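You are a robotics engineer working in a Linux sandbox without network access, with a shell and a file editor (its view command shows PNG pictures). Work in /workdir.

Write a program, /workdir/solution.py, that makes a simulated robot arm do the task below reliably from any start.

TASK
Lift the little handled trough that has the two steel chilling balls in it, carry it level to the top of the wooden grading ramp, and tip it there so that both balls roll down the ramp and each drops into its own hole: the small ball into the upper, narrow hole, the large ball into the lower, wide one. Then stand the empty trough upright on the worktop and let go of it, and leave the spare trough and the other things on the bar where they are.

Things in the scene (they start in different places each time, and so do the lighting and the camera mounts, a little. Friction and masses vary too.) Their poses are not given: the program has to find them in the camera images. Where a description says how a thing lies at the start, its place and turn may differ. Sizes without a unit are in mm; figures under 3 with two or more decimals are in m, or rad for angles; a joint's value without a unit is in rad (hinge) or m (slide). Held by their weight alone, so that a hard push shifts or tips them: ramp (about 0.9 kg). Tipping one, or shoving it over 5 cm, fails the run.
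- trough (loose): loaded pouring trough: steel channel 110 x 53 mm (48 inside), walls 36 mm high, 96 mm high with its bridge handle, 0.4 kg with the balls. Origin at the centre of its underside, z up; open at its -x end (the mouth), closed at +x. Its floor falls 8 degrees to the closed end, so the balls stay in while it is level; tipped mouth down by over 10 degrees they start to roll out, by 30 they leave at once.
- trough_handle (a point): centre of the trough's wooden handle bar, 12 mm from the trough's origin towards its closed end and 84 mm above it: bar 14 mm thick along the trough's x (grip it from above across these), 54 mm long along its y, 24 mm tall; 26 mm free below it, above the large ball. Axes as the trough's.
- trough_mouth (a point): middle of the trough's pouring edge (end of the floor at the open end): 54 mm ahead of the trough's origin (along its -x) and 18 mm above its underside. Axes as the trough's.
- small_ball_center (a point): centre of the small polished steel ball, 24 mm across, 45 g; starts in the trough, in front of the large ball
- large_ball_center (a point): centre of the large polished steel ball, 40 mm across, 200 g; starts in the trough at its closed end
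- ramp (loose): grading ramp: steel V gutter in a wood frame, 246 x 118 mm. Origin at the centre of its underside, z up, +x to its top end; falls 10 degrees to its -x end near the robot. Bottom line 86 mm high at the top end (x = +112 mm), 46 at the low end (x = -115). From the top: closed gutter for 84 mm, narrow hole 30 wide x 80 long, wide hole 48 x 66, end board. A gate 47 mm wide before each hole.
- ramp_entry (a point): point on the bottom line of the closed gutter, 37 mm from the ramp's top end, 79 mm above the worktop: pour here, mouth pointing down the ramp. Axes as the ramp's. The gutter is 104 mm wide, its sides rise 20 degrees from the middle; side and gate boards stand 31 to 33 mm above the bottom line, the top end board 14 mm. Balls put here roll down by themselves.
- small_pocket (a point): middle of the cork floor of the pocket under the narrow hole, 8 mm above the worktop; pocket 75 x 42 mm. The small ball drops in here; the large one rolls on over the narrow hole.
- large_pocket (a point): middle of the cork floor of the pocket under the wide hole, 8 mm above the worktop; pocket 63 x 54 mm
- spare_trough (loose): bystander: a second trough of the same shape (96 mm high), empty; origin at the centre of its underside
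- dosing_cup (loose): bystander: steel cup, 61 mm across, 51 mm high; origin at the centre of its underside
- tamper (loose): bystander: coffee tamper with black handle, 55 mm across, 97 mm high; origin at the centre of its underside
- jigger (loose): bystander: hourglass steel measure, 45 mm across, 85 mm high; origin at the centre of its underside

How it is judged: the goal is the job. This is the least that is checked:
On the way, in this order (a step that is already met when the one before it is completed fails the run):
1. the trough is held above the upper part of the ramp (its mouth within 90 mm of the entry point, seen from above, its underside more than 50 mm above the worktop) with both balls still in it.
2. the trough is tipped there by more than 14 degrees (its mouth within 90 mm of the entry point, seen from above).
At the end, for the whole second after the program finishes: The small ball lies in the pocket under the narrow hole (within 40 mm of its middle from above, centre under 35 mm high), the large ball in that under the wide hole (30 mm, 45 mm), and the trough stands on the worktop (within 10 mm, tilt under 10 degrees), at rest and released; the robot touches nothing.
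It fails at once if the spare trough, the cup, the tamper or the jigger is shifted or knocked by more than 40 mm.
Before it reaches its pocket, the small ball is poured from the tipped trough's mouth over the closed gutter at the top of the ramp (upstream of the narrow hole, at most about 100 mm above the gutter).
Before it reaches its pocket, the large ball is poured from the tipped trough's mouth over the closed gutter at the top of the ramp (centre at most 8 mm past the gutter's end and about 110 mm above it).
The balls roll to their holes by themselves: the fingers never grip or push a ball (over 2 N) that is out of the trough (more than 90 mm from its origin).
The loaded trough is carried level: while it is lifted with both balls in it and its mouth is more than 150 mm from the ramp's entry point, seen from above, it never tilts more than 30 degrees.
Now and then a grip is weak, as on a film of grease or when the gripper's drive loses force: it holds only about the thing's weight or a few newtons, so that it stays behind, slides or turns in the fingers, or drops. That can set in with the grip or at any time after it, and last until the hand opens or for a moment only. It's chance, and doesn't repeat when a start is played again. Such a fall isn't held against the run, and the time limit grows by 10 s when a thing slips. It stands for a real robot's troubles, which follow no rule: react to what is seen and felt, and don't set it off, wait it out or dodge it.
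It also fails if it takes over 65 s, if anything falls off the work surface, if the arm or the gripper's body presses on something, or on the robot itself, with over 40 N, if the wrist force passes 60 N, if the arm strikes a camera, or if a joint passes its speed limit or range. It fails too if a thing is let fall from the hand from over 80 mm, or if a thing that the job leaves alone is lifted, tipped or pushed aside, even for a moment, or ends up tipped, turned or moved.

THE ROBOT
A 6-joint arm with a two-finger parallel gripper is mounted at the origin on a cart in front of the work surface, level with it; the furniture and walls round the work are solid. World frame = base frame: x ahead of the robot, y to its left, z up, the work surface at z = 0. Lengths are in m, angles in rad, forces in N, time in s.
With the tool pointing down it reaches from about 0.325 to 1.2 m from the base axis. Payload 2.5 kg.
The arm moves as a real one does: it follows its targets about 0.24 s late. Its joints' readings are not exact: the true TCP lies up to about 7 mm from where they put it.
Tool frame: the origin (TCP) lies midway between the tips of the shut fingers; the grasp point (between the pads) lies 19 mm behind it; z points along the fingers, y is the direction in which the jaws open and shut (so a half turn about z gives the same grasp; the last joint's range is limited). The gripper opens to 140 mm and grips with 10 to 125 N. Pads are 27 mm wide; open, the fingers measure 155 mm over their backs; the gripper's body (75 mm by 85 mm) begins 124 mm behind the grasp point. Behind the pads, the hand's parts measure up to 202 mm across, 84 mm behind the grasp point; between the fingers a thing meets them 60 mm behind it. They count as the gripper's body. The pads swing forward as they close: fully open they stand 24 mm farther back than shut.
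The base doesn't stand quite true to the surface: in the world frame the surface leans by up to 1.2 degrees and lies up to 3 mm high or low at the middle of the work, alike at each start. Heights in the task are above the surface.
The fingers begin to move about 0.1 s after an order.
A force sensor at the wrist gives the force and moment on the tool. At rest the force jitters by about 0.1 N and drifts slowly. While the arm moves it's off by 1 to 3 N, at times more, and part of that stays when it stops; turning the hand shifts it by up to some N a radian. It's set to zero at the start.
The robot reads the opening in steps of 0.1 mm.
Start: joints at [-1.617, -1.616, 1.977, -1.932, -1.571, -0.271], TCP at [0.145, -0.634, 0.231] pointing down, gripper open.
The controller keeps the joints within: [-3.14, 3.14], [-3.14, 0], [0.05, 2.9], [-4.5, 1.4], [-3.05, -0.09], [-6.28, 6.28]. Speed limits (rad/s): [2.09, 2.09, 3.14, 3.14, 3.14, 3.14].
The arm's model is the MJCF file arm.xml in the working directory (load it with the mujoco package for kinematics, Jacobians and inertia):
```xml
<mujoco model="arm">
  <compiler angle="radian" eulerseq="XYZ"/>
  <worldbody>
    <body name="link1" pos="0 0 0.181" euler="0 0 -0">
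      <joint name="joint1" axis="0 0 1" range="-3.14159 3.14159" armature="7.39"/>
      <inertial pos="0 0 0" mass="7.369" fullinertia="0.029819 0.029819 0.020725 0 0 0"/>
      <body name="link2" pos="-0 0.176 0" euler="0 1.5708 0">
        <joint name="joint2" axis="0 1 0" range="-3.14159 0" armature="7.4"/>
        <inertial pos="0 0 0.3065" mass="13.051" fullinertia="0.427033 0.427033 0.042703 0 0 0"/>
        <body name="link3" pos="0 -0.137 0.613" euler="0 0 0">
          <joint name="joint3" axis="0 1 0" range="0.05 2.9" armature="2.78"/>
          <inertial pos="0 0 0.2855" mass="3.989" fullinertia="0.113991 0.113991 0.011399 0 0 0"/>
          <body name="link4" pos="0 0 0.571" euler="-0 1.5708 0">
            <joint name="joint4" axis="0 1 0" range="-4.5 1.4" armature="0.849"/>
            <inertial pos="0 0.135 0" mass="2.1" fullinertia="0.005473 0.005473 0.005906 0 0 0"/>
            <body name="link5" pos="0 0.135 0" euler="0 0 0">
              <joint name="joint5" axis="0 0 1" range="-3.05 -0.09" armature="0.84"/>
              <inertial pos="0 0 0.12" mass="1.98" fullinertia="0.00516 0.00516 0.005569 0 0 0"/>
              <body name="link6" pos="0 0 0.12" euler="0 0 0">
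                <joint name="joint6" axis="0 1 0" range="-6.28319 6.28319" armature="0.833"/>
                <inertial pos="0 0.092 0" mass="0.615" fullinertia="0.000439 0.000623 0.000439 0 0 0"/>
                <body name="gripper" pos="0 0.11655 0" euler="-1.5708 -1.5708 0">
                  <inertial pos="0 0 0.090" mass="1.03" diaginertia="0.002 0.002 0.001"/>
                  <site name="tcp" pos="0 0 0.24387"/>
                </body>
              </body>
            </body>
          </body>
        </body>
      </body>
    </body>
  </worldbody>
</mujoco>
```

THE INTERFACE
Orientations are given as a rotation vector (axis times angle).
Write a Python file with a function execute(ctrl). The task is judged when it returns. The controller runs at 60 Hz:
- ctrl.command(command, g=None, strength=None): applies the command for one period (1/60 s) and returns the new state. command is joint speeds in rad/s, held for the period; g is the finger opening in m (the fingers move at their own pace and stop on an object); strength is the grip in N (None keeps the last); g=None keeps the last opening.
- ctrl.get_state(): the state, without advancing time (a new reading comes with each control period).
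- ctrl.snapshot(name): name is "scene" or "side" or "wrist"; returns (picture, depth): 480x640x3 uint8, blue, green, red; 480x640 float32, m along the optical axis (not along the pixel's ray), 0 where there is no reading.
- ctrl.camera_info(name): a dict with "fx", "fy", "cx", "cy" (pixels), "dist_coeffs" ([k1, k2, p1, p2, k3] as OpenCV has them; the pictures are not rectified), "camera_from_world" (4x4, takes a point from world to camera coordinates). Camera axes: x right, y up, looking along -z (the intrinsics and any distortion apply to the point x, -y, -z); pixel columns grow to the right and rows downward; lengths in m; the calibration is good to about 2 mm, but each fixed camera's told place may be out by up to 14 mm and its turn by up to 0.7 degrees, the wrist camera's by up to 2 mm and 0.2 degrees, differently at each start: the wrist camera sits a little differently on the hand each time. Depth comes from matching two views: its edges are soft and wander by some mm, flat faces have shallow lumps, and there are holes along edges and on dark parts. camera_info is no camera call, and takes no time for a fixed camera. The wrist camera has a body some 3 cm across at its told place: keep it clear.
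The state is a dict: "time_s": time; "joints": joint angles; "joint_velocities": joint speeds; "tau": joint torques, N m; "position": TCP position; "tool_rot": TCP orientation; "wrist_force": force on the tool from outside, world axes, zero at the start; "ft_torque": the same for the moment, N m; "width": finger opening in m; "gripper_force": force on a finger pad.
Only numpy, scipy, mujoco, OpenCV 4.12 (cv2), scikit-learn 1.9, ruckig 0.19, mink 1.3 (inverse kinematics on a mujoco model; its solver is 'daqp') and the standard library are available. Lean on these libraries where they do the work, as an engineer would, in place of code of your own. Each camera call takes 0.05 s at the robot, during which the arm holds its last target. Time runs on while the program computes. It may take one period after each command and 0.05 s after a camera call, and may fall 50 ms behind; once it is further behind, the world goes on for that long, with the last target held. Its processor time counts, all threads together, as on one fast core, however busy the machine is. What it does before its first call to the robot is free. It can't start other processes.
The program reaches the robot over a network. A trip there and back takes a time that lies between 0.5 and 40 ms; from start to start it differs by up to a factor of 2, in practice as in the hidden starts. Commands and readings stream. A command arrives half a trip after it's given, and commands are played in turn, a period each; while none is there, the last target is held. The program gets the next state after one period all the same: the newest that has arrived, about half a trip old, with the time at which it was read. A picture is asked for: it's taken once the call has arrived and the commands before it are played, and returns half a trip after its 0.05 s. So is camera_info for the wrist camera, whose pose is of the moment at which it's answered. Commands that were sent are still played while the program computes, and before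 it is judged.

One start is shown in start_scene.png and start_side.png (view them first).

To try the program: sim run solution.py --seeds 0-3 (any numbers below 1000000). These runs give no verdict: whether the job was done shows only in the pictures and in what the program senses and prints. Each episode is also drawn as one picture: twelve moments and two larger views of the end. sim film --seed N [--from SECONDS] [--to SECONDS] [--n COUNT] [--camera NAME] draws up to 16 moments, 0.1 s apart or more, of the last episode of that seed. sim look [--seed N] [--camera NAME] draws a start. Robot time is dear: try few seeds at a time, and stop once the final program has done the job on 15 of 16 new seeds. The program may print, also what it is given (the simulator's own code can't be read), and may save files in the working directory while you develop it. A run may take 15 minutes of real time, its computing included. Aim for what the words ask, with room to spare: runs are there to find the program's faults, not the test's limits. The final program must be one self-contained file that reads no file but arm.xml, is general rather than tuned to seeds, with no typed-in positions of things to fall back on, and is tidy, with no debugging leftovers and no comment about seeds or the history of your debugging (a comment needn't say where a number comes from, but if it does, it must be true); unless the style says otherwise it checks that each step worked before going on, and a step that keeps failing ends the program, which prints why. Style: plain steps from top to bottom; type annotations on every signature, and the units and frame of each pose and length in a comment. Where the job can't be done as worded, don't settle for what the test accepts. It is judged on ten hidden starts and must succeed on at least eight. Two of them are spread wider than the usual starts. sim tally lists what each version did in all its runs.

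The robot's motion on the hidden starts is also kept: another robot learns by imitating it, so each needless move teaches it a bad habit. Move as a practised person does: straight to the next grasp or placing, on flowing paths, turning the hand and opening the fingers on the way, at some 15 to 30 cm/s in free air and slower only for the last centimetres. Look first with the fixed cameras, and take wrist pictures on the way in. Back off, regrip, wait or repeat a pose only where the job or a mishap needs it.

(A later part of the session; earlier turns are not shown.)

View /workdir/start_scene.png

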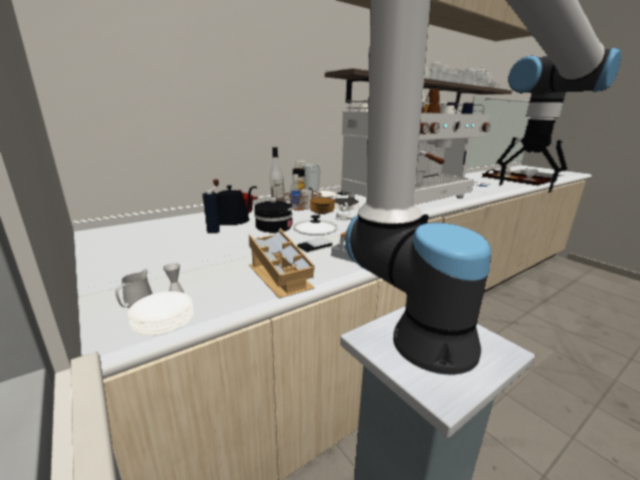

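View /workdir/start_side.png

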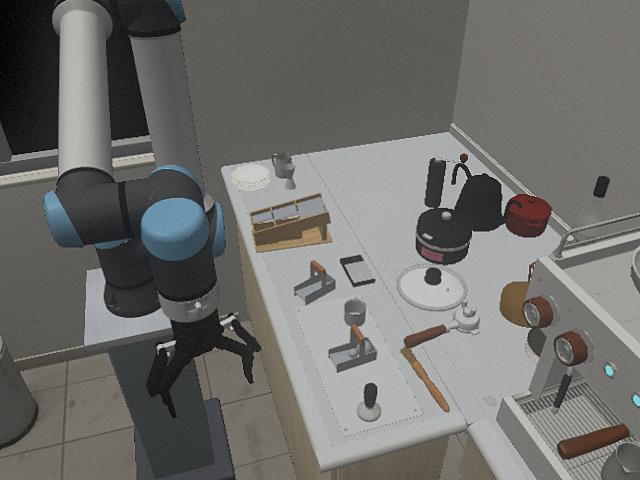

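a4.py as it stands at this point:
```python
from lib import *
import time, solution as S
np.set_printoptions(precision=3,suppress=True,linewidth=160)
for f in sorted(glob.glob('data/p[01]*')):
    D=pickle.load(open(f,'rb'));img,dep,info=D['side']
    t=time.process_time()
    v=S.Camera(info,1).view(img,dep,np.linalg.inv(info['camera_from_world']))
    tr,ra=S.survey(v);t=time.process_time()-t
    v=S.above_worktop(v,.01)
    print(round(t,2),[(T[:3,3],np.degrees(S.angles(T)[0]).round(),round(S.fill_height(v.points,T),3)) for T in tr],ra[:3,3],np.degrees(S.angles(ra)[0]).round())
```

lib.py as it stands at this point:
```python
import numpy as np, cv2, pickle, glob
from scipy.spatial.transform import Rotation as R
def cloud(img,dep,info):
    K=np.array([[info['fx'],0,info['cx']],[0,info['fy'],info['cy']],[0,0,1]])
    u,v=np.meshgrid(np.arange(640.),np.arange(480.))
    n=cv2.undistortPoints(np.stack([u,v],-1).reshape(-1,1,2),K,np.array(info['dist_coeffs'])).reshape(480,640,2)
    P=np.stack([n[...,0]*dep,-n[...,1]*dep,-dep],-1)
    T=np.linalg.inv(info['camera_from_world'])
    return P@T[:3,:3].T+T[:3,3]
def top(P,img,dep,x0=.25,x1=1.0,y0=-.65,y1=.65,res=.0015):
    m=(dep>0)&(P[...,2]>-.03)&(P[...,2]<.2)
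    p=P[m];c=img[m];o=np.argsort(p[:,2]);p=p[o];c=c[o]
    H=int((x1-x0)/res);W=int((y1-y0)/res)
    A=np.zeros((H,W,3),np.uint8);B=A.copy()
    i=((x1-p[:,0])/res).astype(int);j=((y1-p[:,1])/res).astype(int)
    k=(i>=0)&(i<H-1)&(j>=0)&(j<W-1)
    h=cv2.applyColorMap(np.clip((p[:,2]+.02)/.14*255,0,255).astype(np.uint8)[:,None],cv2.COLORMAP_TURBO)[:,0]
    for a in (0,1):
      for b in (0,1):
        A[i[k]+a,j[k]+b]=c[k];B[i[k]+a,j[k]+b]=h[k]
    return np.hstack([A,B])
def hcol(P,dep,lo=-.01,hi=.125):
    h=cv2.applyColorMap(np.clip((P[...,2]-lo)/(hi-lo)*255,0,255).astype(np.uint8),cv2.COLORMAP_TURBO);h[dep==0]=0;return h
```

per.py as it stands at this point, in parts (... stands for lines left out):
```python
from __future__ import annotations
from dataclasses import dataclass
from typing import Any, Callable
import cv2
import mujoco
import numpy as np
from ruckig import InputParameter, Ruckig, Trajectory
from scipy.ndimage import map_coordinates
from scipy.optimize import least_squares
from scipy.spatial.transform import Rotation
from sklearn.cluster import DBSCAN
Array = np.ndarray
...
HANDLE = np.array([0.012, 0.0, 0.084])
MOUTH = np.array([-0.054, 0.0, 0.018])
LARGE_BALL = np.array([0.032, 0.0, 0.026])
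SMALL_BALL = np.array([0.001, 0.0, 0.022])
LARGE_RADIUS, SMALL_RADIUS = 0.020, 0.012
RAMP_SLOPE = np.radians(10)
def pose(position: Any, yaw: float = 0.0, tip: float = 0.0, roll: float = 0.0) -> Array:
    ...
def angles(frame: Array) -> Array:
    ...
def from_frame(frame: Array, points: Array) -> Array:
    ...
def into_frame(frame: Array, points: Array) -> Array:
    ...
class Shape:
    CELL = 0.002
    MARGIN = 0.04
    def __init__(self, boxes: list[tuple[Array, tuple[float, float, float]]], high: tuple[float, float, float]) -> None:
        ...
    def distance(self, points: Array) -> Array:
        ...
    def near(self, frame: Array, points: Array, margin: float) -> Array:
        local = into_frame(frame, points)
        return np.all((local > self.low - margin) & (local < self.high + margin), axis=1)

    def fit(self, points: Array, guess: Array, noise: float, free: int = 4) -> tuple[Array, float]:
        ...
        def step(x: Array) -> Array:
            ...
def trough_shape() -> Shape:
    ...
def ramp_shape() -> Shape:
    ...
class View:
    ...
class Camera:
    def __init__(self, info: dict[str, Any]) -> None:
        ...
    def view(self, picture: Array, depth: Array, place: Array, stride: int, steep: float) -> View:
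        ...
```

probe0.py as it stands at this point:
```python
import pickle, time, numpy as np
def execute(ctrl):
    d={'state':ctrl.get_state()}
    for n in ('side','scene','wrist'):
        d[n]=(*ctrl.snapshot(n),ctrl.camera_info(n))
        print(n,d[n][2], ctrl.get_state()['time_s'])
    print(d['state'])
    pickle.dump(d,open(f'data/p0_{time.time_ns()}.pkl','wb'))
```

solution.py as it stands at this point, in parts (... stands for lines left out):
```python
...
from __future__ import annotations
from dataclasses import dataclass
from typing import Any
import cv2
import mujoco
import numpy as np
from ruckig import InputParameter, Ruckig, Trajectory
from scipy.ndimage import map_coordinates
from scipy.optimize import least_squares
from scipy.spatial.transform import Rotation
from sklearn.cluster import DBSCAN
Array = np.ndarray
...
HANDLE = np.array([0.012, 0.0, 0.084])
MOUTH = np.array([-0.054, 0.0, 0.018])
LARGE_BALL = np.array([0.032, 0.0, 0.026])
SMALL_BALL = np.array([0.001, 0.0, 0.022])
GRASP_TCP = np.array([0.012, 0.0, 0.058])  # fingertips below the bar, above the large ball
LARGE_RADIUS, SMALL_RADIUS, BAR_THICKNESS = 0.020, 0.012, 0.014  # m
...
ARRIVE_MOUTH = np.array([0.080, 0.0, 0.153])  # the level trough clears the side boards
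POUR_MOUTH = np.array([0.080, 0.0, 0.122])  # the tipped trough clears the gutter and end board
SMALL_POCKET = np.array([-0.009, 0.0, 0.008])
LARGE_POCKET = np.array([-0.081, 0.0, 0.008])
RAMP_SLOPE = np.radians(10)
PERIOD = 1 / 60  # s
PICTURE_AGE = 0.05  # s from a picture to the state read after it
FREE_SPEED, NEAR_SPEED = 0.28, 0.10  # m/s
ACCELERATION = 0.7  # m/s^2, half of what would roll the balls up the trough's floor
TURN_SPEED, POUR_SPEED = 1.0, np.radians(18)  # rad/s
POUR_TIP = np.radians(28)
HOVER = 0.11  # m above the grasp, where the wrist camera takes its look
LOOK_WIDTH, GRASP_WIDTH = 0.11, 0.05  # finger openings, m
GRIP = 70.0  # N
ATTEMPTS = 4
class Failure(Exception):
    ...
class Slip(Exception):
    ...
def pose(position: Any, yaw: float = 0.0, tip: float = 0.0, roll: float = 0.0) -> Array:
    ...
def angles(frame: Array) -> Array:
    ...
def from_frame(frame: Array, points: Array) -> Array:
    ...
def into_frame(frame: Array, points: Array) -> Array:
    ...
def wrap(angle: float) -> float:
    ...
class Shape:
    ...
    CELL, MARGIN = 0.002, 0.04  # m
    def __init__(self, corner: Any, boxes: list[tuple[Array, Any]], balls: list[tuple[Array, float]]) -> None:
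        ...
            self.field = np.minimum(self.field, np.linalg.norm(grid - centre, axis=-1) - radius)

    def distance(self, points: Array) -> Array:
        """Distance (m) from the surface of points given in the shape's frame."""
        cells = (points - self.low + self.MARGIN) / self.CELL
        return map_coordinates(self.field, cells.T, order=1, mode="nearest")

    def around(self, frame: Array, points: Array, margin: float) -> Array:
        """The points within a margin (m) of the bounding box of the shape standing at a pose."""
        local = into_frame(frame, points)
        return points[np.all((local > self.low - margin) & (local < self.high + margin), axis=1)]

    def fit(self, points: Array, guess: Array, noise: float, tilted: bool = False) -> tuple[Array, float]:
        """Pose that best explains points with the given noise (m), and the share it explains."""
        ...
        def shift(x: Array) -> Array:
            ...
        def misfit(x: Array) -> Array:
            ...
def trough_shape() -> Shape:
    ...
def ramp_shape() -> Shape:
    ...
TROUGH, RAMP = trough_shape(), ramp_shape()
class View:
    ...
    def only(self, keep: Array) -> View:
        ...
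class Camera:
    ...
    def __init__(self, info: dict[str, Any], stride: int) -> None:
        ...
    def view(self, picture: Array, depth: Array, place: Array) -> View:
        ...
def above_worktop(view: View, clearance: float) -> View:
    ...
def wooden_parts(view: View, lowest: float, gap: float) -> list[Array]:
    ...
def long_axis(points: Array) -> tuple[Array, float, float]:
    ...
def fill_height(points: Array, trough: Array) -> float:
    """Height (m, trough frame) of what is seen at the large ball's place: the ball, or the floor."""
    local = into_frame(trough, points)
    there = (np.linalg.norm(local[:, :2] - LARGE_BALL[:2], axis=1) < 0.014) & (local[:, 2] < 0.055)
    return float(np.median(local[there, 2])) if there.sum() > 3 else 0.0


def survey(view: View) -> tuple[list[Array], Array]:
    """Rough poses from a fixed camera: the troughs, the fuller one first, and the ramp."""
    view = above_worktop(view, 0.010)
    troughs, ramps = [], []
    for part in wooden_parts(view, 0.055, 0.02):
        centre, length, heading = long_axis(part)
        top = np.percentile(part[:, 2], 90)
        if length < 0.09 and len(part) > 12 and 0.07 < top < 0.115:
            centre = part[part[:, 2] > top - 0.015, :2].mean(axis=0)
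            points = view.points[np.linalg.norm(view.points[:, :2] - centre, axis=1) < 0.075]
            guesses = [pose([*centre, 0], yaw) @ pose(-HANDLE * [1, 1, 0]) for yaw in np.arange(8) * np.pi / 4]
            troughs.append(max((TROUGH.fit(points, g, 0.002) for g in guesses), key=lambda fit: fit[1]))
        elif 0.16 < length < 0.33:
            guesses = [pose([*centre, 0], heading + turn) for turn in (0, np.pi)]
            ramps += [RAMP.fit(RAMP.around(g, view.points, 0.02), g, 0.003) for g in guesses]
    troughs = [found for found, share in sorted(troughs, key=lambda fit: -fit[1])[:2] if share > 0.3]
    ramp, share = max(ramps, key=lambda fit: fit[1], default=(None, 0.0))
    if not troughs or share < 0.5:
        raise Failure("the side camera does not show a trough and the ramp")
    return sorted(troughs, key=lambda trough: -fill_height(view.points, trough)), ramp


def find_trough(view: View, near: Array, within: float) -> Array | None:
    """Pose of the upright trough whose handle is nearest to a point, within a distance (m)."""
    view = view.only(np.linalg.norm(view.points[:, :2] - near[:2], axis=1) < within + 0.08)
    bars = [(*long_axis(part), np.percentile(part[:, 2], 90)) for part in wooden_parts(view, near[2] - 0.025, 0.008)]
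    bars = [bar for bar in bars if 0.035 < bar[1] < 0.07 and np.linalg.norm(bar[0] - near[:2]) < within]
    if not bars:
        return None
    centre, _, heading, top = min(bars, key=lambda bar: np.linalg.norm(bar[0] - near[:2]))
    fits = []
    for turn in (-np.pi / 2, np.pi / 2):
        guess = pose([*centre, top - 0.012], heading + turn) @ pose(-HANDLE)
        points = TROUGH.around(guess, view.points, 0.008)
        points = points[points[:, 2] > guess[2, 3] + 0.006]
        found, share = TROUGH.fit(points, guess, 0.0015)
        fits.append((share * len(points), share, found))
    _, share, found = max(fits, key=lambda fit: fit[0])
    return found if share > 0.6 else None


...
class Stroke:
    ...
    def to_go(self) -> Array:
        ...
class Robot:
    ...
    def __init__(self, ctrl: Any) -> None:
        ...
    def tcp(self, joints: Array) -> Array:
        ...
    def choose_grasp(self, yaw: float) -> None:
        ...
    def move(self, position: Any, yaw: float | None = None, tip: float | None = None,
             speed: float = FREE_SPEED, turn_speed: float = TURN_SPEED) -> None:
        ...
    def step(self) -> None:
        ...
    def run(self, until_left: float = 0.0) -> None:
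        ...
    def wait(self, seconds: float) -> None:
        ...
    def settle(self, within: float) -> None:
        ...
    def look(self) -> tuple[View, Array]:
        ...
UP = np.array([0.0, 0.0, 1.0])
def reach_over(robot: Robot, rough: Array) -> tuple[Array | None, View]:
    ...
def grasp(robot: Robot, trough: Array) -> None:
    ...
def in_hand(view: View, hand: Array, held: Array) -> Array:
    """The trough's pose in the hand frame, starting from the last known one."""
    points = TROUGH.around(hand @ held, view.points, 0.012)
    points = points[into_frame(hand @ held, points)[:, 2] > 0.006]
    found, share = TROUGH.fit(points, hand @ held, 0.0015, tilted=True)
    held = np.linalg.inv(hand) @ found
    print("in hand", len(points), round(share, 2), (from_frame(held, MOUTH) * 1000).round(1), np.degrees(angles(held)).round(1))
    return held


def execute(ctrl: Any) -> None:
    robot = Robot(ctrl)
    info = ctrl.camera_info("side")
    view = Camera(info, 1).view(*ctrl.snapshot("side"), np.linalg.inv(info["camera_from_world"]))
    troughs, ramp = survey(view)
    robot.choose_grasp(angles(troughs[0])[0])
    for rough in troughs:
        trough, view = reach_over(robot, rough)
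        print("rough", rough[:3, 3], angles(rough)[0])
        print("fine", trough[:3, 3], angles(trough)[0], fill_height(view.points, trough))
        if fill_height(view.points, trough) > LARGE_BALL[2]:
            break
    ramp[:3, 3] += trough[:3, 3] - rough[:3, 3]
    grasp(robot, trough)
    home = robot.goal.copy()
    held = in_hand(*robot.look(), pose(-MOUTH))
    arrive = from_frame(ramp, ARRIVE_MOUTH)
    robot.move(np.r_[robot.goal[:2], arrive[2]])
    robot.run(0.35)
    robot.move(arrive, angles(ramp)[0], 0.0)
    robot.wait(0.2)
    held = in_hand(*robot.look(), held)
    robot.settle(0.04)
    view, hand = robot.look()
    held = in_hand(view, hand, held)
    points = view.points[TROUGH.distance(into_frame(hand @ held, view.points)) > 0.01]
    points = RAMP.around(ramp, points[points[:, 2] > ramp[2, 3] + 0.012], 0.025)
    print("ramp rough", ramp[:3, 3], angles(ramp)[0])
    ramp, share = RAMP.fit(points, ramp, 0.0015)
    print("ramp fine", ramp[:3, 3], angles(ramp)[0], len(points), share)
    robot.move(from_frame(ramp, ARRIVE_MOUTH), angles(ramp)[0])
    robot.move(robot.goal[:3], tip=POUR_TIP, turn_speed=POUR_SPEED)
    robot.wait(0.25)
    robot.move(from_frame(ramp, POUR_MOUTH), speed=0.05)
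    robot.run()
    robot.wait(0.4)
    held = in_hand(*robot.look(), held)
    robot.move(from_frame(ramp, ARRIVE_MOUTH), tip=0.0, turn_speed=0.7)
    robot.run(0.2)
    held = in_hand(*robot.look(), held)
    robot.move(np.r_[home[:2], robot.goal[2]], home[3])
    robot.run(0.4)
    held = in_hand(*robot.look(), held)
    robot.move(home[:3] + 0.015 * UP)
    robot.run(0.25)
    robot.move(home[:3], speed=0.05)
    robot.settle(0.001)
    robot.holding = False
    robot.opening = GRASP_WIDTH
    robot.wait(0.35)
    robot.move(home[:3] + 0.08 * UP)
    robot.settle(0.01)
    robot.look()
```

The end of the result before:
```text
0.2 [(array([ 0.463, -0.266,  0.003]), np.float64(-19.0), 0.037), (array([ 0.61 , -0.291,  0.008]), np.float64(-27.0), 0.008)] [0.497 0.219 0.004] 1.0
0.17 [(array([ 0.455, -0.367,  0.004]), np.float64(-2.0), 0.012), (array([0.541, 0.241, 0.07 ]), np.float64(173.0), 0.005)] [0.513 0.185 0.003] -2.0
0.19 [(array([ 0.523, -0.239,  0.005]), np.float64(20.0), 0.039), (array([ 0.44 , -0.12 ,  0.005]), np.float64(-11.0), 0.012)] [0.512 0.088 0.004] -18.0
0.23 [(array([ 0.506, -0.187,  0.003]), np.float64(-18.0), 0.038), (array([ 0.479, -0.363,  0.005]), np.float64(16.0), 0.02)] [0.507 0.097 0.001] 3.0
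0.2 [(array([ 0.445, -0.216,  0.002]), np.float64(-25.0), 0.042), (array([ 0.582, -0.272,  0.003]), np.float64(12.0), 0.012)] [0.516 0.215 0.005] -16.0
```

```bash
cd /workdir; python - <<'E'
s=open('solution.py').read()
a=s.index('def survey(');b=s.index('def find_trough(')
s=s[:a]+'''def survey(view: View) -> tuple[list[Array], Array]:
    """Rough poses from a fixed camera: the troughs, the fuller one first, and the ramp."""
    view = above_worktop(view, 0.010)
    ramps = []
    for part in wooden_parts(view, 0.045, 0.02):
        centre, length, heading = long_axis(part)
        if 0.15 < length < 0.36:
            guesses = [pose([*centre, 0], heading + turn) for turn in (0, np.pi)]
            ramps += [RAMP.fit(view.points[RAMP.contains(g, view.points, 0.02)], g, 0.003) for g in guesses]
    ramp, share = max(ramps, key=lambda fit: fit[1], default=(None, 0.0))
    if share < 0.5:
        raise Failure("the side camera does not show the ramp")

    view = view.only(~RAMP.contains(ramp, view.points, 0.02))
    fits = []
    for part in wooden_parts(view, 0.05, 0.02):
        top = np.percentile(part[:, 2], 90)
        if len(part) > 12 and long_axis(part)[1] < 0.1 and 0.065 < top < 0.115:
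            centre = part[part[:, 2] > top - 0.015, :2].mean(axis=0)
            points = view.points[np.linalg.norm(view.points[:, :2] - centre, axis=1) < 0.075]
            guesses = [pose([*centre, HANDLE[2]], yaw) @ pose(-HANDLE) for yaw in np.arange(8) * np.pi / 4]
            fits.append(max((TROUGH.fit(points, g, 0.002) for g in guesses), key=lambda fit: fit[1]))
    troughs = [found for found, share in sorted(fits, key=lambda fit: -fit[1])[:2] if share > 0.3]
    if not troughs:
        raise Failure("the side camera does not show a trough")
    return sorted(troughs, key=lambda trough: -fill_height(view.points, trough)), ramp


'''+s[b:]
s=s.replace('''    def around(self, frame: Array, points: Array, margin: float) -> Array:
        """The points within''','''    def contains(self, frame: Array, points: Array, margin: float) -> Array:
        """Which points are within''').replace("return points[np.all((local > self.low - margin) & (local < self.high + margin), axis=1)]","return np.all((local > self.low - margin) & (local < self.high + margin), axis=1)")
s=s.replace("points = TROUGH.around(guess, view.points, 0.008)","points = view.points[TROUGH.contains(guess, view.points, 0.008)]")
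s=s.replace("points = TROUGH.around(hand @ held, view.points, 0.012)","points = view.points[TROUGH.contains(hand @ held, view.points, 0.012)]")
s=s.replace("points = RAMP.around(ramp, points[points[:, 2] > ramp[2, 3] + 0.012], 0.025)","points = points[(points[:, 2] > ramp[2, 3] + 0.012) & RAMP.contains(ramp, points, 0.025)]")
open('solution.py','w').write(s)
E
OMP_NUM_THREADS=1 python a4.py
cat > mkdev.py <<'E'
# builds dev.py = solution.py + a recording wrapper
import sys
s=open('solution.py').read()
s+='''

_execute=execute
class _Rec:
    def __init__(s,c): s.c=c; s.log=[]; s.shots=[]; s.infos={}
    def get_state(s): return s.c.get_state()
    def camera_info(s,n):
        i=s.c.camera_info(n); s.infos.setdefault(n,i); return i
    def snapshot(s,n):
        a=s.c.snapshot(n); s.shots.append((n,a[0],a[1],s.c.get_state())); return a
    def command(s,v,g=None,strength=None):
        g,strength=_fault(s,g,strength)
        st=s.c.command(v,g=g,strength=strength); s.log.append((v,g,st)); return st
def _fault(s,g,strength): return g,strength
'''+(open(sys.argv[1]).read() if len(sys.argv)>1 else '')+'''
def execute(ctrl):
    import pickle,time
    r=_Rec(ctrl); name=f'data/r_{time.time_ns()//1000%10**11}.pkl'; print(name)
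    try: _execute(r)
    finally: pickle.dump(dict(log=r.log,shots=r.shots,infos=r.infos),open(name,'wb'))
'''
open('dev.py','w').write(s)
E
python mkdev.py; sim run dev.py --seeds 0-1
```

```text
0.18 [(array([ 0.463, -0.266,  0.003]), np.float64(-19.0), 0.037), (array([ 0.61 , -0.291,  0.008]), np.float64(-27.0), 0.008)] [0.499 0.246 0.003] 3.0
0.15 [(array([ 0.455, -0.367,  0.004]), np.float64(-2.0), 0.012)] [0.512 0.207 0.002] 10.0
0.19 [(array([ 0.523, -0.239,  0.005]), np.float64(20.0), 0.039), (array([ 0.44 , -0.12 ,  0.005]), np.float64(-11.0), 0.012)] [0.512 0.088 0.004] -18.0
0.17 [(array([ 0.506, -0.187,  0.003]), np.float64(-18.0), 0.038), (array([ 0.479, -0.363,  0.005]), np.float64(16.0), 0.02)] [0.507 0.097 0.001] 3.0
0.17 [(array([ 0.445, -0.216,  0.002]), np.float64(-25.0), 0.042), (array([ 0.582, -0.272,  0.003]), np.float64(12.0), 0.012)] [0.506 0.217 0.004] -33.0
seed 0: ran (15.18 s, 0.19 s of it while the program computed)
  peaks (forces smoothed over 0.04 s; joint_speed as a share of its limit): {'wrist_N': 19.61, 'joint_speed': 0.32}
  printed:
    data/r_24803289356.pkl
    rough [ 0.52339257 -0.23864553  0.00453324] 0.34907973040949886
    fine [ 0.53377077 -0.24643181 -0.00180813] 0.3781665288711738 0.04395721864469371
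    in hand 1787 0.99 [ 0.1  0.1 -0.4] [ 0.3  0.1 -0.6]
    in hand 1664 1.0 [0.1 0.3 0.1] [-0.2 -0.2 -1.1]
    in hand 1673 1.0 [ 0.3  0.3 -0.1] [-1.2  0.1 -1.8]
    ramp rough [ 0.52191843  0.08044214 -0.00229179] -0.31495191761854563
    ramp fine [ 0.52287043  0.08360689 -0.0016207 ] -0.34746889748049237 2994 0.9265442404006677
    in hand 1455 1.0 [ 0.3  0.1 -0.5] [-1.   0.4 -1.3]
    in hand 1495 1.0 [-0.1  0.1 -0.4] [-0.8  0.1 -1.4]
    in hand 1489 1.0 [ 0.4 -0.1 -0.4] [ 0.3  0.1 -0.6]
seed 1: ran (16.67 s, 0.12 s of it while the program computed)
  peaks (forces smoothed over 0.04 s; joint_speed as a share of its limit): {'wrist_N': 3.36, 'joint_speed': 0.3}
  printed:
    data/r_24803303779.pkl
    rough [ 0.4545973  -0.36656496  0.00398101] -0.0326760894990704
    fine [ 0.44546166 -0.36540374 -0.00297308] -0.10283987449892272 0.005530716576419234
    in hand 1739 1.0 [ 1.2 -1.1  1.7] [ 0.3 -0.2 -0.8]
    in hand 1521 1.0 [ 0.6 -0.8  2.2] [ 0.  -0.6 -0.8]
    in hand 1547 1.0 [ 0.5 -0.9  2.3] [ 0.1 -0.6 -0.6]
    ramp rough [ 0.50289173  0.20809493 -0.00495533] 0.1768065022984014
    ramp fine [ 0.51245628  0.2137182  -0.00194563] 0.1760598865016598 2909 0.9089347079037801
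    in hand 1536 1.0 [ 0.7 -1.1  2.4] [ 0.3 -0.9 -0.7]
    in hand 1517 1.0 [ 0.8 -1.1  2.3] [ 0.3 -0.8 -0.8]
    in hand 1514 1.0 [ 0.5 -1.1  2.3] [ 0.3 -0.8 -0.7]
seed 0 drawn, picture: /workdir/pics/film_7_0.png
seed 1 drawn, picture: /workdir/pics/film_7_1.png
2 run
```

View /workdir/pics/film_7_0.png

```bash
cd /workdir; cat > shots.py <<'E'
from lib import *
import sys
D=pickle.load(open(sys.argv[1],'rb'))
I=[]
for n,img,dep,st in D['shots']:
    img=img.copy();cv2.putText(img,f"{st['time_s']:.2f}",(5,25),0,.8,(0,0,255),2);I.append(img)
if len(sys.argv)>2: I=I[int(sys.argv[2]):int(sys.argv[3])]
while len(I)%3: I.append(I[0]*0)
cv2.imwrite('m.png',np.vstack([np.hstack(I[i:i+3]) for i in range(0,len(I),3)]))
E
cat > tr.py <<'E'
from lib import *
import sys
np.set_printoptions(precision=1,suppress=True,linewidth=160)
D=pickle.load(open(sys.argv[1],'rb'));a,b,k=float(sys.argv[2]),float(sys.argv[3]),int(sys.argv[4])
L=D['log']
for i in range(1,len(L),k):
    v,g,s=L[i];p=L[i-1][2]
    if a<=s['time_s']<=b: print(f"{s['time_s']:.2f}",s['position']*1000,'v%.0f'%(1000*np.linalg.norm(s['position']-p['position'])/max(1e-3,s['time_s']-p['time_s'])),'g%.0f w%.1f gf%.1f'%(g*1000,s['width']*1000,s['gripper_force']),s['wrist_force'])
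E
python shots.py data/r_24803289356.pkl; python tr.py data/r_24803289356.pkl 0 20 6
```

View /workdir/m.png

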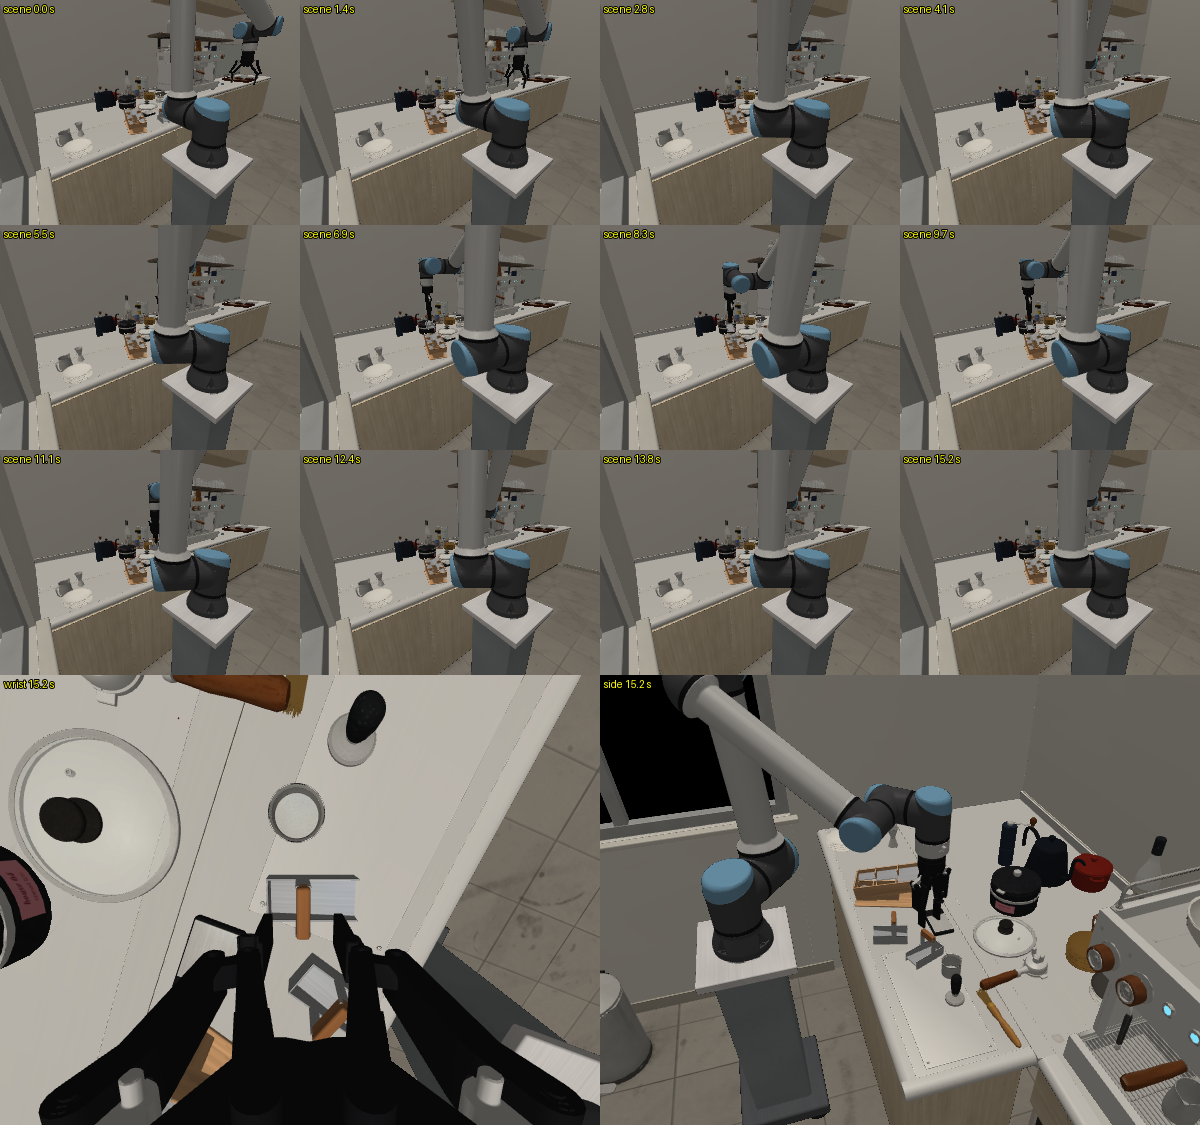

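```text
0.28 [ 144.9 -633.7  231.2] v0 g110 w140.0 gf0.0 [0.  0.1 0. ]
0.38 [ 144.9 -633.7  231.2] v1 g110 w134.1 gf0.0 [-0.1 -0.  -0.2]
0.47 [ 145.3 -633.3  231.2] v12 g110 w111.1 gf0.0 [-0.1 -0.5 -0.4]
0.57 [ 147.4 -631.1  230.8] v47 g110 w110.1 gf0.0 [-1.4  0.2 -0.8]
0.68 [ 153.  -625.5  230. ] v103 g110 w110.1 gf0.0 [-2.2 -0.3  0.5]
0.78 [ 162.8 -615.6  228.5] v166 g110 w110.1 gf0.0 [-2.4 -0.4  1.2]
0.88 [ 176.9 -601.5  226.5] v223 g110 w110.1 gf0.0 [-0.9 -0.9 -0.9]
0.97 [ 194.1 -584.3  224. ] v256 g110 w110.1 gf0.0 [-2.2 -0.9 -0.7]
1.07 [ 212.7 -565.5  221.3] v271 g110 w110.1 gf0.0 [-0.4  1.6  0.3]
1.18 [ 231.9 -546.   218.4] v277 g110 w110.1 gf0.0 [-0.1 -1.   0.1]
1.27 [ 251.4 -526.2  215.5] v279 g110 w110.1 gf0.0 [-1.2  0.  -0.1]
1.38 [ 270.9 -506.2  212.5] v280 g110 w110.1 gf0.0 [-0.4  2.  -1.5]
1.48 [ 290.5 -486.2  209.6] v281 g110 w110.1 gf0.0 [-0.   0.5  0.6]
1.57 [ 310.1 -466.3  206.7] v280 g110 w110.1 gf0.0 [-1.1  0.5 -0.2]
1.68 [ 329.7 -446.2  203.6] v282 g110 w110.1 gf0.0 [-0.5 -0.8 -0.1]
1.77 [ 349.2 -426.2  200.7] v281 g110 w110.1 gf0.0 [-1.   1.7 -0.8]
1.88 [ 368.8 -406.2  197.7] v280 g110 w110.1 gf0.0 [ 0.2 -0.2  0.2]
1.98 [ 388.4 -386.1  194.7] v281 g110 w110.1 gf0.0 [-0.4 -1.1 -0. ]
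2.08 [ 407.9 -366.1  191.8] v281 g110 w110.1 gf0.0 [-0.4 -0.  -0.5]
2.17 [ 427.5 -346.1  188.9] v281 g110 w110.1 gf0.0 [-2.   0.2  0.1]
2.27 [ 447.  -326.1  185.9] v281 g110 w110.1 gf0.0 [1.1 1.  0.7]
2.38 [ 466.5 -306.1  183. ] v279 g110 w110.1 gf0.0 [-1.7 -0.4  0. ]
2.48 [ 485.5 -286.5  180.1] v266 g110 w110.1 gf0.0 [-1.1  1.1 -0.2]
2.58 [ 502.5 -268.9  177.6] v228 g110 w110.1 gf0.0 [-0.7  0.5  0.4]
2.73 [ 521.2 -249.1  174.7] v141 g50 w110.1 gf0.0 [ 1.   1.8 -1.7]
2.83 [ 528.1 -241.6  173.6] v79 g50 w104.1 gf0.0 [-0.2  1.2 -0.2]
2.92 [ 532.2 -238.   172.5] v44 g50 w79.4 gf0.0 [ 0.5  0.5 -0. ]
3.02 [ 535.8 -237.6  169.2] v62 g50 w54.3 gf0.0 [-0.7 -0.4  1.7]
3.12 [ 539.6 -239.1  161.6] v104 g50 w50.0 gf0.0 [-0.3  0.5  0.5]
3.23 [ 542.5 -240.7  149.8] v134 g50 w50.0 gf0.0 [-0.4 -1.3  0.8]
3.33 [ 544.  -241.5  135.5] v148 g50 w50.0 gf0.0 [ 0.8 -1.3 -0.2]
3.42 [ 544.7 -242.   120.2] v155 g50 w50.0 gf0.0 [-1.2  0.1  0.9]
3.52 [ 545.1 -242.2  104.5] v158 g50 w50.0 gf0.0 [ 0.3  0.2 -0.9]
3.62 [ 545.2 -242.2   88.9] v153 g50 w50.0 gf0.0 [-1.3 -0.3 -1.8]
3.73 [ 545.1 -242.1   75. ] v123 g50 w50.0 gf0.0 [-1.6  0.  -0.5]
3.83 [ 544.9 -242.    65.4] v77 g50 w50.0 gf0.0 [ 0.4 -0.  -0.5]
3.92 [ 544.8 -241.9   60.1] v37 g0 w50.0 gf0.0 [-0.8  0.4 -0.8]
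4.03 [ 544.9 -242.    57.8] v15 g0 w47.6 gf0.0 [-0.8  0.7 -0.1]
4.12 [ 544.9 -242.    56.9] v7 g0 w23.4 gf0.0 [-0.6 -0.  -0.1]
4.28 [ 545.  -242.2   56.8] v0 g0 w12.1 gf68.8 [-9.2  3.8 16.4]
4.38 [ 545.  -242.2   56.8] v1 g0 w12.1 gf68.8 [-9.3  3.8 16.1]
4.48 [ 544.8 -241.9   57.1] v10 g0 w12.0 gf68.1 [-0.7  0.3 -4.7]
4.58 [ 544.5 -241.7   60.4] v54 g0 w12.0 gf68.1 [-0.3  0.1 -5.1]
4.68 [ 544.5 -241.7   69. ] v111 g0 w12.0 gf68.0 [-1.1 -1.6 -4.4]
4.78 [ 544.6 -241.8   83.7] v174 g0 w12.0 gf68.1 [-1.1 -0.6 -5.3]
4.88 [ 544.9 -242.   104. ] v222 g0 w12.0 gf68.1 [ 0.2 -1.1 -3.5]
4.98 [ 545.3 -242.3  127.2] v235 g0 w12.0 gf68.1 [ 1.1 -0.1 -2.5]
5.08 [ 545.5 -242.3  149.2] v207 g0 w12.0 gf68.1 [-0.6 -0.3 -4.5]
5.23 [ 546.5 -239.9  173.6] v123 g0 w12.0 gf68.1 [-0.1 -1.2 -2.5]
5.33 [ 548.2 -235.8  182.3] v92 g0 w12.0 gf68.1 [-0.8 -0.9 -3.4]
5.43 [ 551.9 -227.3  186.8] v121 g0 w12.0 gf68.1 [-1.1 -0.9 -3.4]
5.53 [ 558.2 -213.7  188.9] v175 g0 w12.0 gf68.1 [-0.3 -1.2 -2.4]
5.63 [ 566.6 -195.7  189.8] v213 g0 w12.0 gf68.1 [-1.9  0.4 -3.5]
5.73 [ 575.9 -175.1  190.1] v234 g0 w12.0 gf68.1 [ 1.5 -1.1 -1.8]
5.83 [ 585.6 -153.4  190.3] v242 g0 w12.0 gf68.1 [ 1.  -1.6 -4. ]
5.93 [ 595.3 -131.1  190.4] v245 g0 w12.0 gf68.1 [ 2.5  0.5 -1.8]
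6.03 [ 604.9 -108.7  190.4] v245 g0 w12.0 gf68.1 [ 1.  -0.3 -3. ]
6.13 [614.3 -86.1 190.4] v245 g0 w12.0 gf68.1 [-0.4 -0.5 -3.5]
6.23 [623.5 -63.5 190.4] v244 g0 w12.0 gf68.1 [-0.6 -1.2 -3.2]
6.33 [632.5 -40.9 190.4] v243 g0 w12.0 gf68.1 [-0.6 -1.6 -1.9]
6.43 [640.9 -19.1 190.4] v227 g0 w12.0 gf68.1 [ 0.2 -0.2 -4.6]
6.53 [648.1   0.2 190.5] v190 g0 w12.0 gf68.1 [-0.1 -1.2 -3.4]
6.68 [655.4  20.7 190.4] v104 g0 w12.0 gf68.1 [ 3.6 -0.  -2.9]
6.78 [657.9  28.  190.4] v61 g0 w12.0 gf68.1 [ 1.7 -0.5 -4. ]
6.88 [659.   31.9 191. ] v28 g0 w12.0 gf68.1 [ 2.7 -0.4 -2.8]
6.98 [658.7  33.5 192.3] v20 g0 w12.0 gf68.1 [ 2.1 -0.6 -3.4]
7.08 [657.9  34.4 193.5] v13 g0 w12.0 gf68.1 [ 2.1 -0.7 -3. ]
7.18 [656.8  35.  192.9] v19 g0 w12.0 gf68.1 [ 1.5 -0.3 -2.7]
7.28 [655.5  35.5 190.9] v27 g0 w12.0 gf68.1 [ 2.1 -0.9 -3.6]
7.38 [654.   36.1 188.2] v33 g0 w12.0 gf68.1 [ 1.8 -0.6 -3. ]
7.48 [652.6  36.6 185.3] v34 g0 w12.0 gf68.1 [ 1.9 -0.2 -3.4]
7.58 [651.1  37.2 182.1] v36 g0 w12.0 gf68.1 [ 2.7 -0.8 -3.8]
7.68 [649.4  37.7 179.3] v31 g0 w12.0 gf68.1 [ 0.9 -0.8 -3.4]
7.78 [647.8  38.4 178.1] v18 g0 w12.0 gf68.0 [ 2.4 -0.2 -3.8]
7.88 [646.1  39.  178.4] v19 g0 w12.0 gf68.1 [ 2.1 -0.4 -2.5]
7.98 [644.4  39.6 179.4] v22 g0 w12.0 gf68.1 [ 1.1 -1.2 -3.2]
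8.08 [642.7  40.2 180.7] v23 g0 w12.0 gf68.2 [ 2.2 -0.4 -2.7]
8.18 [640.9  40.9 182.1] v24 g0 w12.0 gf68.9 [ 1.8 -0.3 -2.3]
8.28 [639.2  41.5 183.6] v24 g0 w12.0 gf69.4 [ 2.2 -0.7 -1. ]
8.38 [637.4  42.2 184.8] v21 g0 w12.0 gf69.4 [ 1.  -0.9 -0.2]
8.48 [636.2  42.6 185.6] v12 g0 w12.0 gf69.2 [ 1.3 -0.9 -0.2]
8.58 [635.5  42.8 186. ] v6 g0 w12.0 gf69.4 [ 1.6 -0.5 -1. ]
8.68 [635.3  42.9 186.3] v3 g0 w12.0 gf69.4 [ 1.6 -0.9 -0.8]
8.78 [635.2  42.9 186.4] v1 g0 w12.0 gf69.4 [ 2.1 -0.6 -0.7]
8.93 [635.1  42.9 186.5] v1 g0 w12.0 gf69.4 [ 1.5 -0.7 -0.7]
9.03 [635.1  42.9 186.4] v2 g0 w12.0 gf69.4 [ 1.5 -0.9 -0.3]
9.13 [635.5  42.8 186.5] v8 g0 w12.0 gf69.4 [ 1.2 -0.8 -0.6]
9.23 [637.1  42.3 186.7] v24 g0 w12.0 gf69.4 [ 0.6 -0.3 -1.5]
9.33 [640.2  41.3 187.4] v38 g0 w12.0 gf69.4 [ 1.8 -0.7 -1.5]
9.43 [643.9  40.  188.3] v43 g0 w12.0 gf69.5 [1.6 0.1 0.3]
9.53 [647.7  38.6 189.1] v40 g0 w12.0 gf69.5 [ 2.1 -0.6 -1.3]
9.63 [651.3  37.3 189.7] v38 g0 w12.0 gf69.4 [ 3.2 -1.5 -0.3]
9.78 [656.   35.5 190.4] v30 g0 w12.0 gf69.4 [ 2.5 -0.8 -0.9]
9.88 [658.1  34.7 190.8] v17 g0 w12.0 gf69.3 [ 1.9 -1.3 -1.3]
9.98 [659.   33.8 191. ] v15 g0 w12.0 gf69.3 [ 1.5 -0.  -1.6]
10.08 [658.7  31.  191.1] v42 g0 w12.0 gf69.3 [ 2.6  0.4 -1.3]
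10.18 [656.7  24.6 191.2] v88 g0 w12.0 gf69.3 [ 1.9  1.2 -1.4]
10.28 [652.7  13.3 191.2] v142 g0 w12.0 gf69.3 [ 1.1 -0.4 -1.4]
10.38 [647.   -2.8 191.3] v190 g0 w12.0 gf69.3 [ 1.7  0.  -2. ]
10.48 [639.8 -22.4 191.3] v219 g0 w12.0 gf69.3 [ 2.7 -0.7 -0.8]
10.58 [631.7 -43.7 191.3] v234 g0 w12.0 gf69.3 [ 1.  -0.7 -0. ]
10.68 [623.  -65.7 191.3] v239 g0 w12.0 gf69.3 [ 2.3 -0.8  1.5]
10.78 [614.  -87.9 191.4] v242 g0 w12.0 gf69.3 [-1.3 -1.8 -1.2]
10.88 [ 604.7 -110.3  191.3] v244 g0 w12.0 gf69.3 [ 0.8 -0.8 -0.5]
10.98 [ 595.2 -132.8  191.3] v246 g0 w12.0 gf69.3 [ 0.9 -0.6 -1.3]
11.08 [ 585.4 -155.2  191.3] v246 g0 w12.0 gf69.3 [ 0.4 -1.  -2.7]
11.23 [ 571.  -187.2  191.3] v200 g0 w12.0 gf69.3 [-1.1  0.8 -0.8]
11.33 [ 563.5 -203.3  191.2] v171 g0 w12.0 gf69.3 [-1.6 -0.4 -1.3]
11.43 [ 556.8 -217.8  189.8] v151 g0 w12.0 gf69.3 [-0.3 -1.5 -2.5]
11.53 [ 551.5 -229.1  184.6] v129 g0 w12.0 gf69.3 [-1.  -1.4 -0.9]
11.63 [ 548.2 -236.1  173.8] v148 g0 w12.0 gf69.3 [-0.9 -1.4  1.6]
11.73 [ 546.7 -239.8  157.1] v192 g0 w12.0 gf69.3 [ 0.9 -1.7  0.3]
11.83 [ 546.  -241.4  136.2] v219 g0 w12.0 gf69.3 [-1.7 -1.  -1.2]
11.93 [ 545.6 -241.9  114.8] v206 g0 w12.0 gf69.3 [ 1.5 -1.5 -1.6]
12.03 [ 545.2 -242.    96.6] v164 g0 w12.0 gf69.3 [-1. -1. -3.]
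12.13 [ 545.  -242.    82.9] v120 g0 w12.0 gf69.3 [-0.2 -0.1 -2.5]
12.23 [ 544.9 -242.    73.1] v84 g0 w12.0 gf69.3 [-0.7  0.4 -1.2]
12.33 [ 544.9 -241.9   65.8] v64 g0 w12.0 gf69.3 [-0.3  0.7 -0.9]
12.43 [ 544.8 -241.9   60.8] v40 g0 w12.0 gf69.3 [-0.9  0.5 -1.4]
12.53 [ 544.8 -241.9   58.1] v19 g0 w12.0 gf69.3 [-0.5  1.1 -1.1]
12.63 [ 544.8 -242.    57.1] v7 g50 w12.0 gf70.7 [-6.4  1.3 11. ]
12.73 [ 545.  -242.2   57. ] v4 g50 w14.3 gf1.9 [-0.3  0.7 -0.4]
12.83 [ 544.9 -242.    56.4] v3 g50 w38.4 gf0.0 [-0.6  0.4  0.3]
12.93 [ 544.9 -242.    56.3] v1 g50 w50.0 gf0.0 [-0.5  0.3  0.1]
13.03 [ 544.9 -242.    56.2] v1 g50 w50.0 gf0.0 [-0.4  0.3  0.2]
13.13 [ 544.9 -242.    56.3] v2 g50 w50.0 gf0.0 [-0.5  0.3  0.3]
13.23 [ 544.8 -241.9   57.3] v20 g50 w50.0 gf0.0 [-0.4  0.3 -0.7]
13.33 [ 544.8 -241.9   61.7] v64 g50 w50.0 gf0.0 [-0.4  0.1 -0.9]
13.43 [ 544.8 -241.9   71.2] v119 g50 w50.0 gf0.0 [-1.2  0.8  0.1]
13.53 [ 545.  -242.1   85.6] v159 g50 w50.0 gf0.0 [-1.1  1.9 -1.5]
13.63 [ 545.2 -242.3  102.1] v163 g50 w50.0 gf0.0 [-1.4  0.5 -0.6]
13.73 [ 545.4 -242.4  116.7] v131 g50 w50.0 gf0.0 [-1.3  0.6  1. ]
13.83 [ 545.3 -242.3  126.8] v80 g50 w50.0 gf0.0 [-1.5 -0.6  0.8]
```

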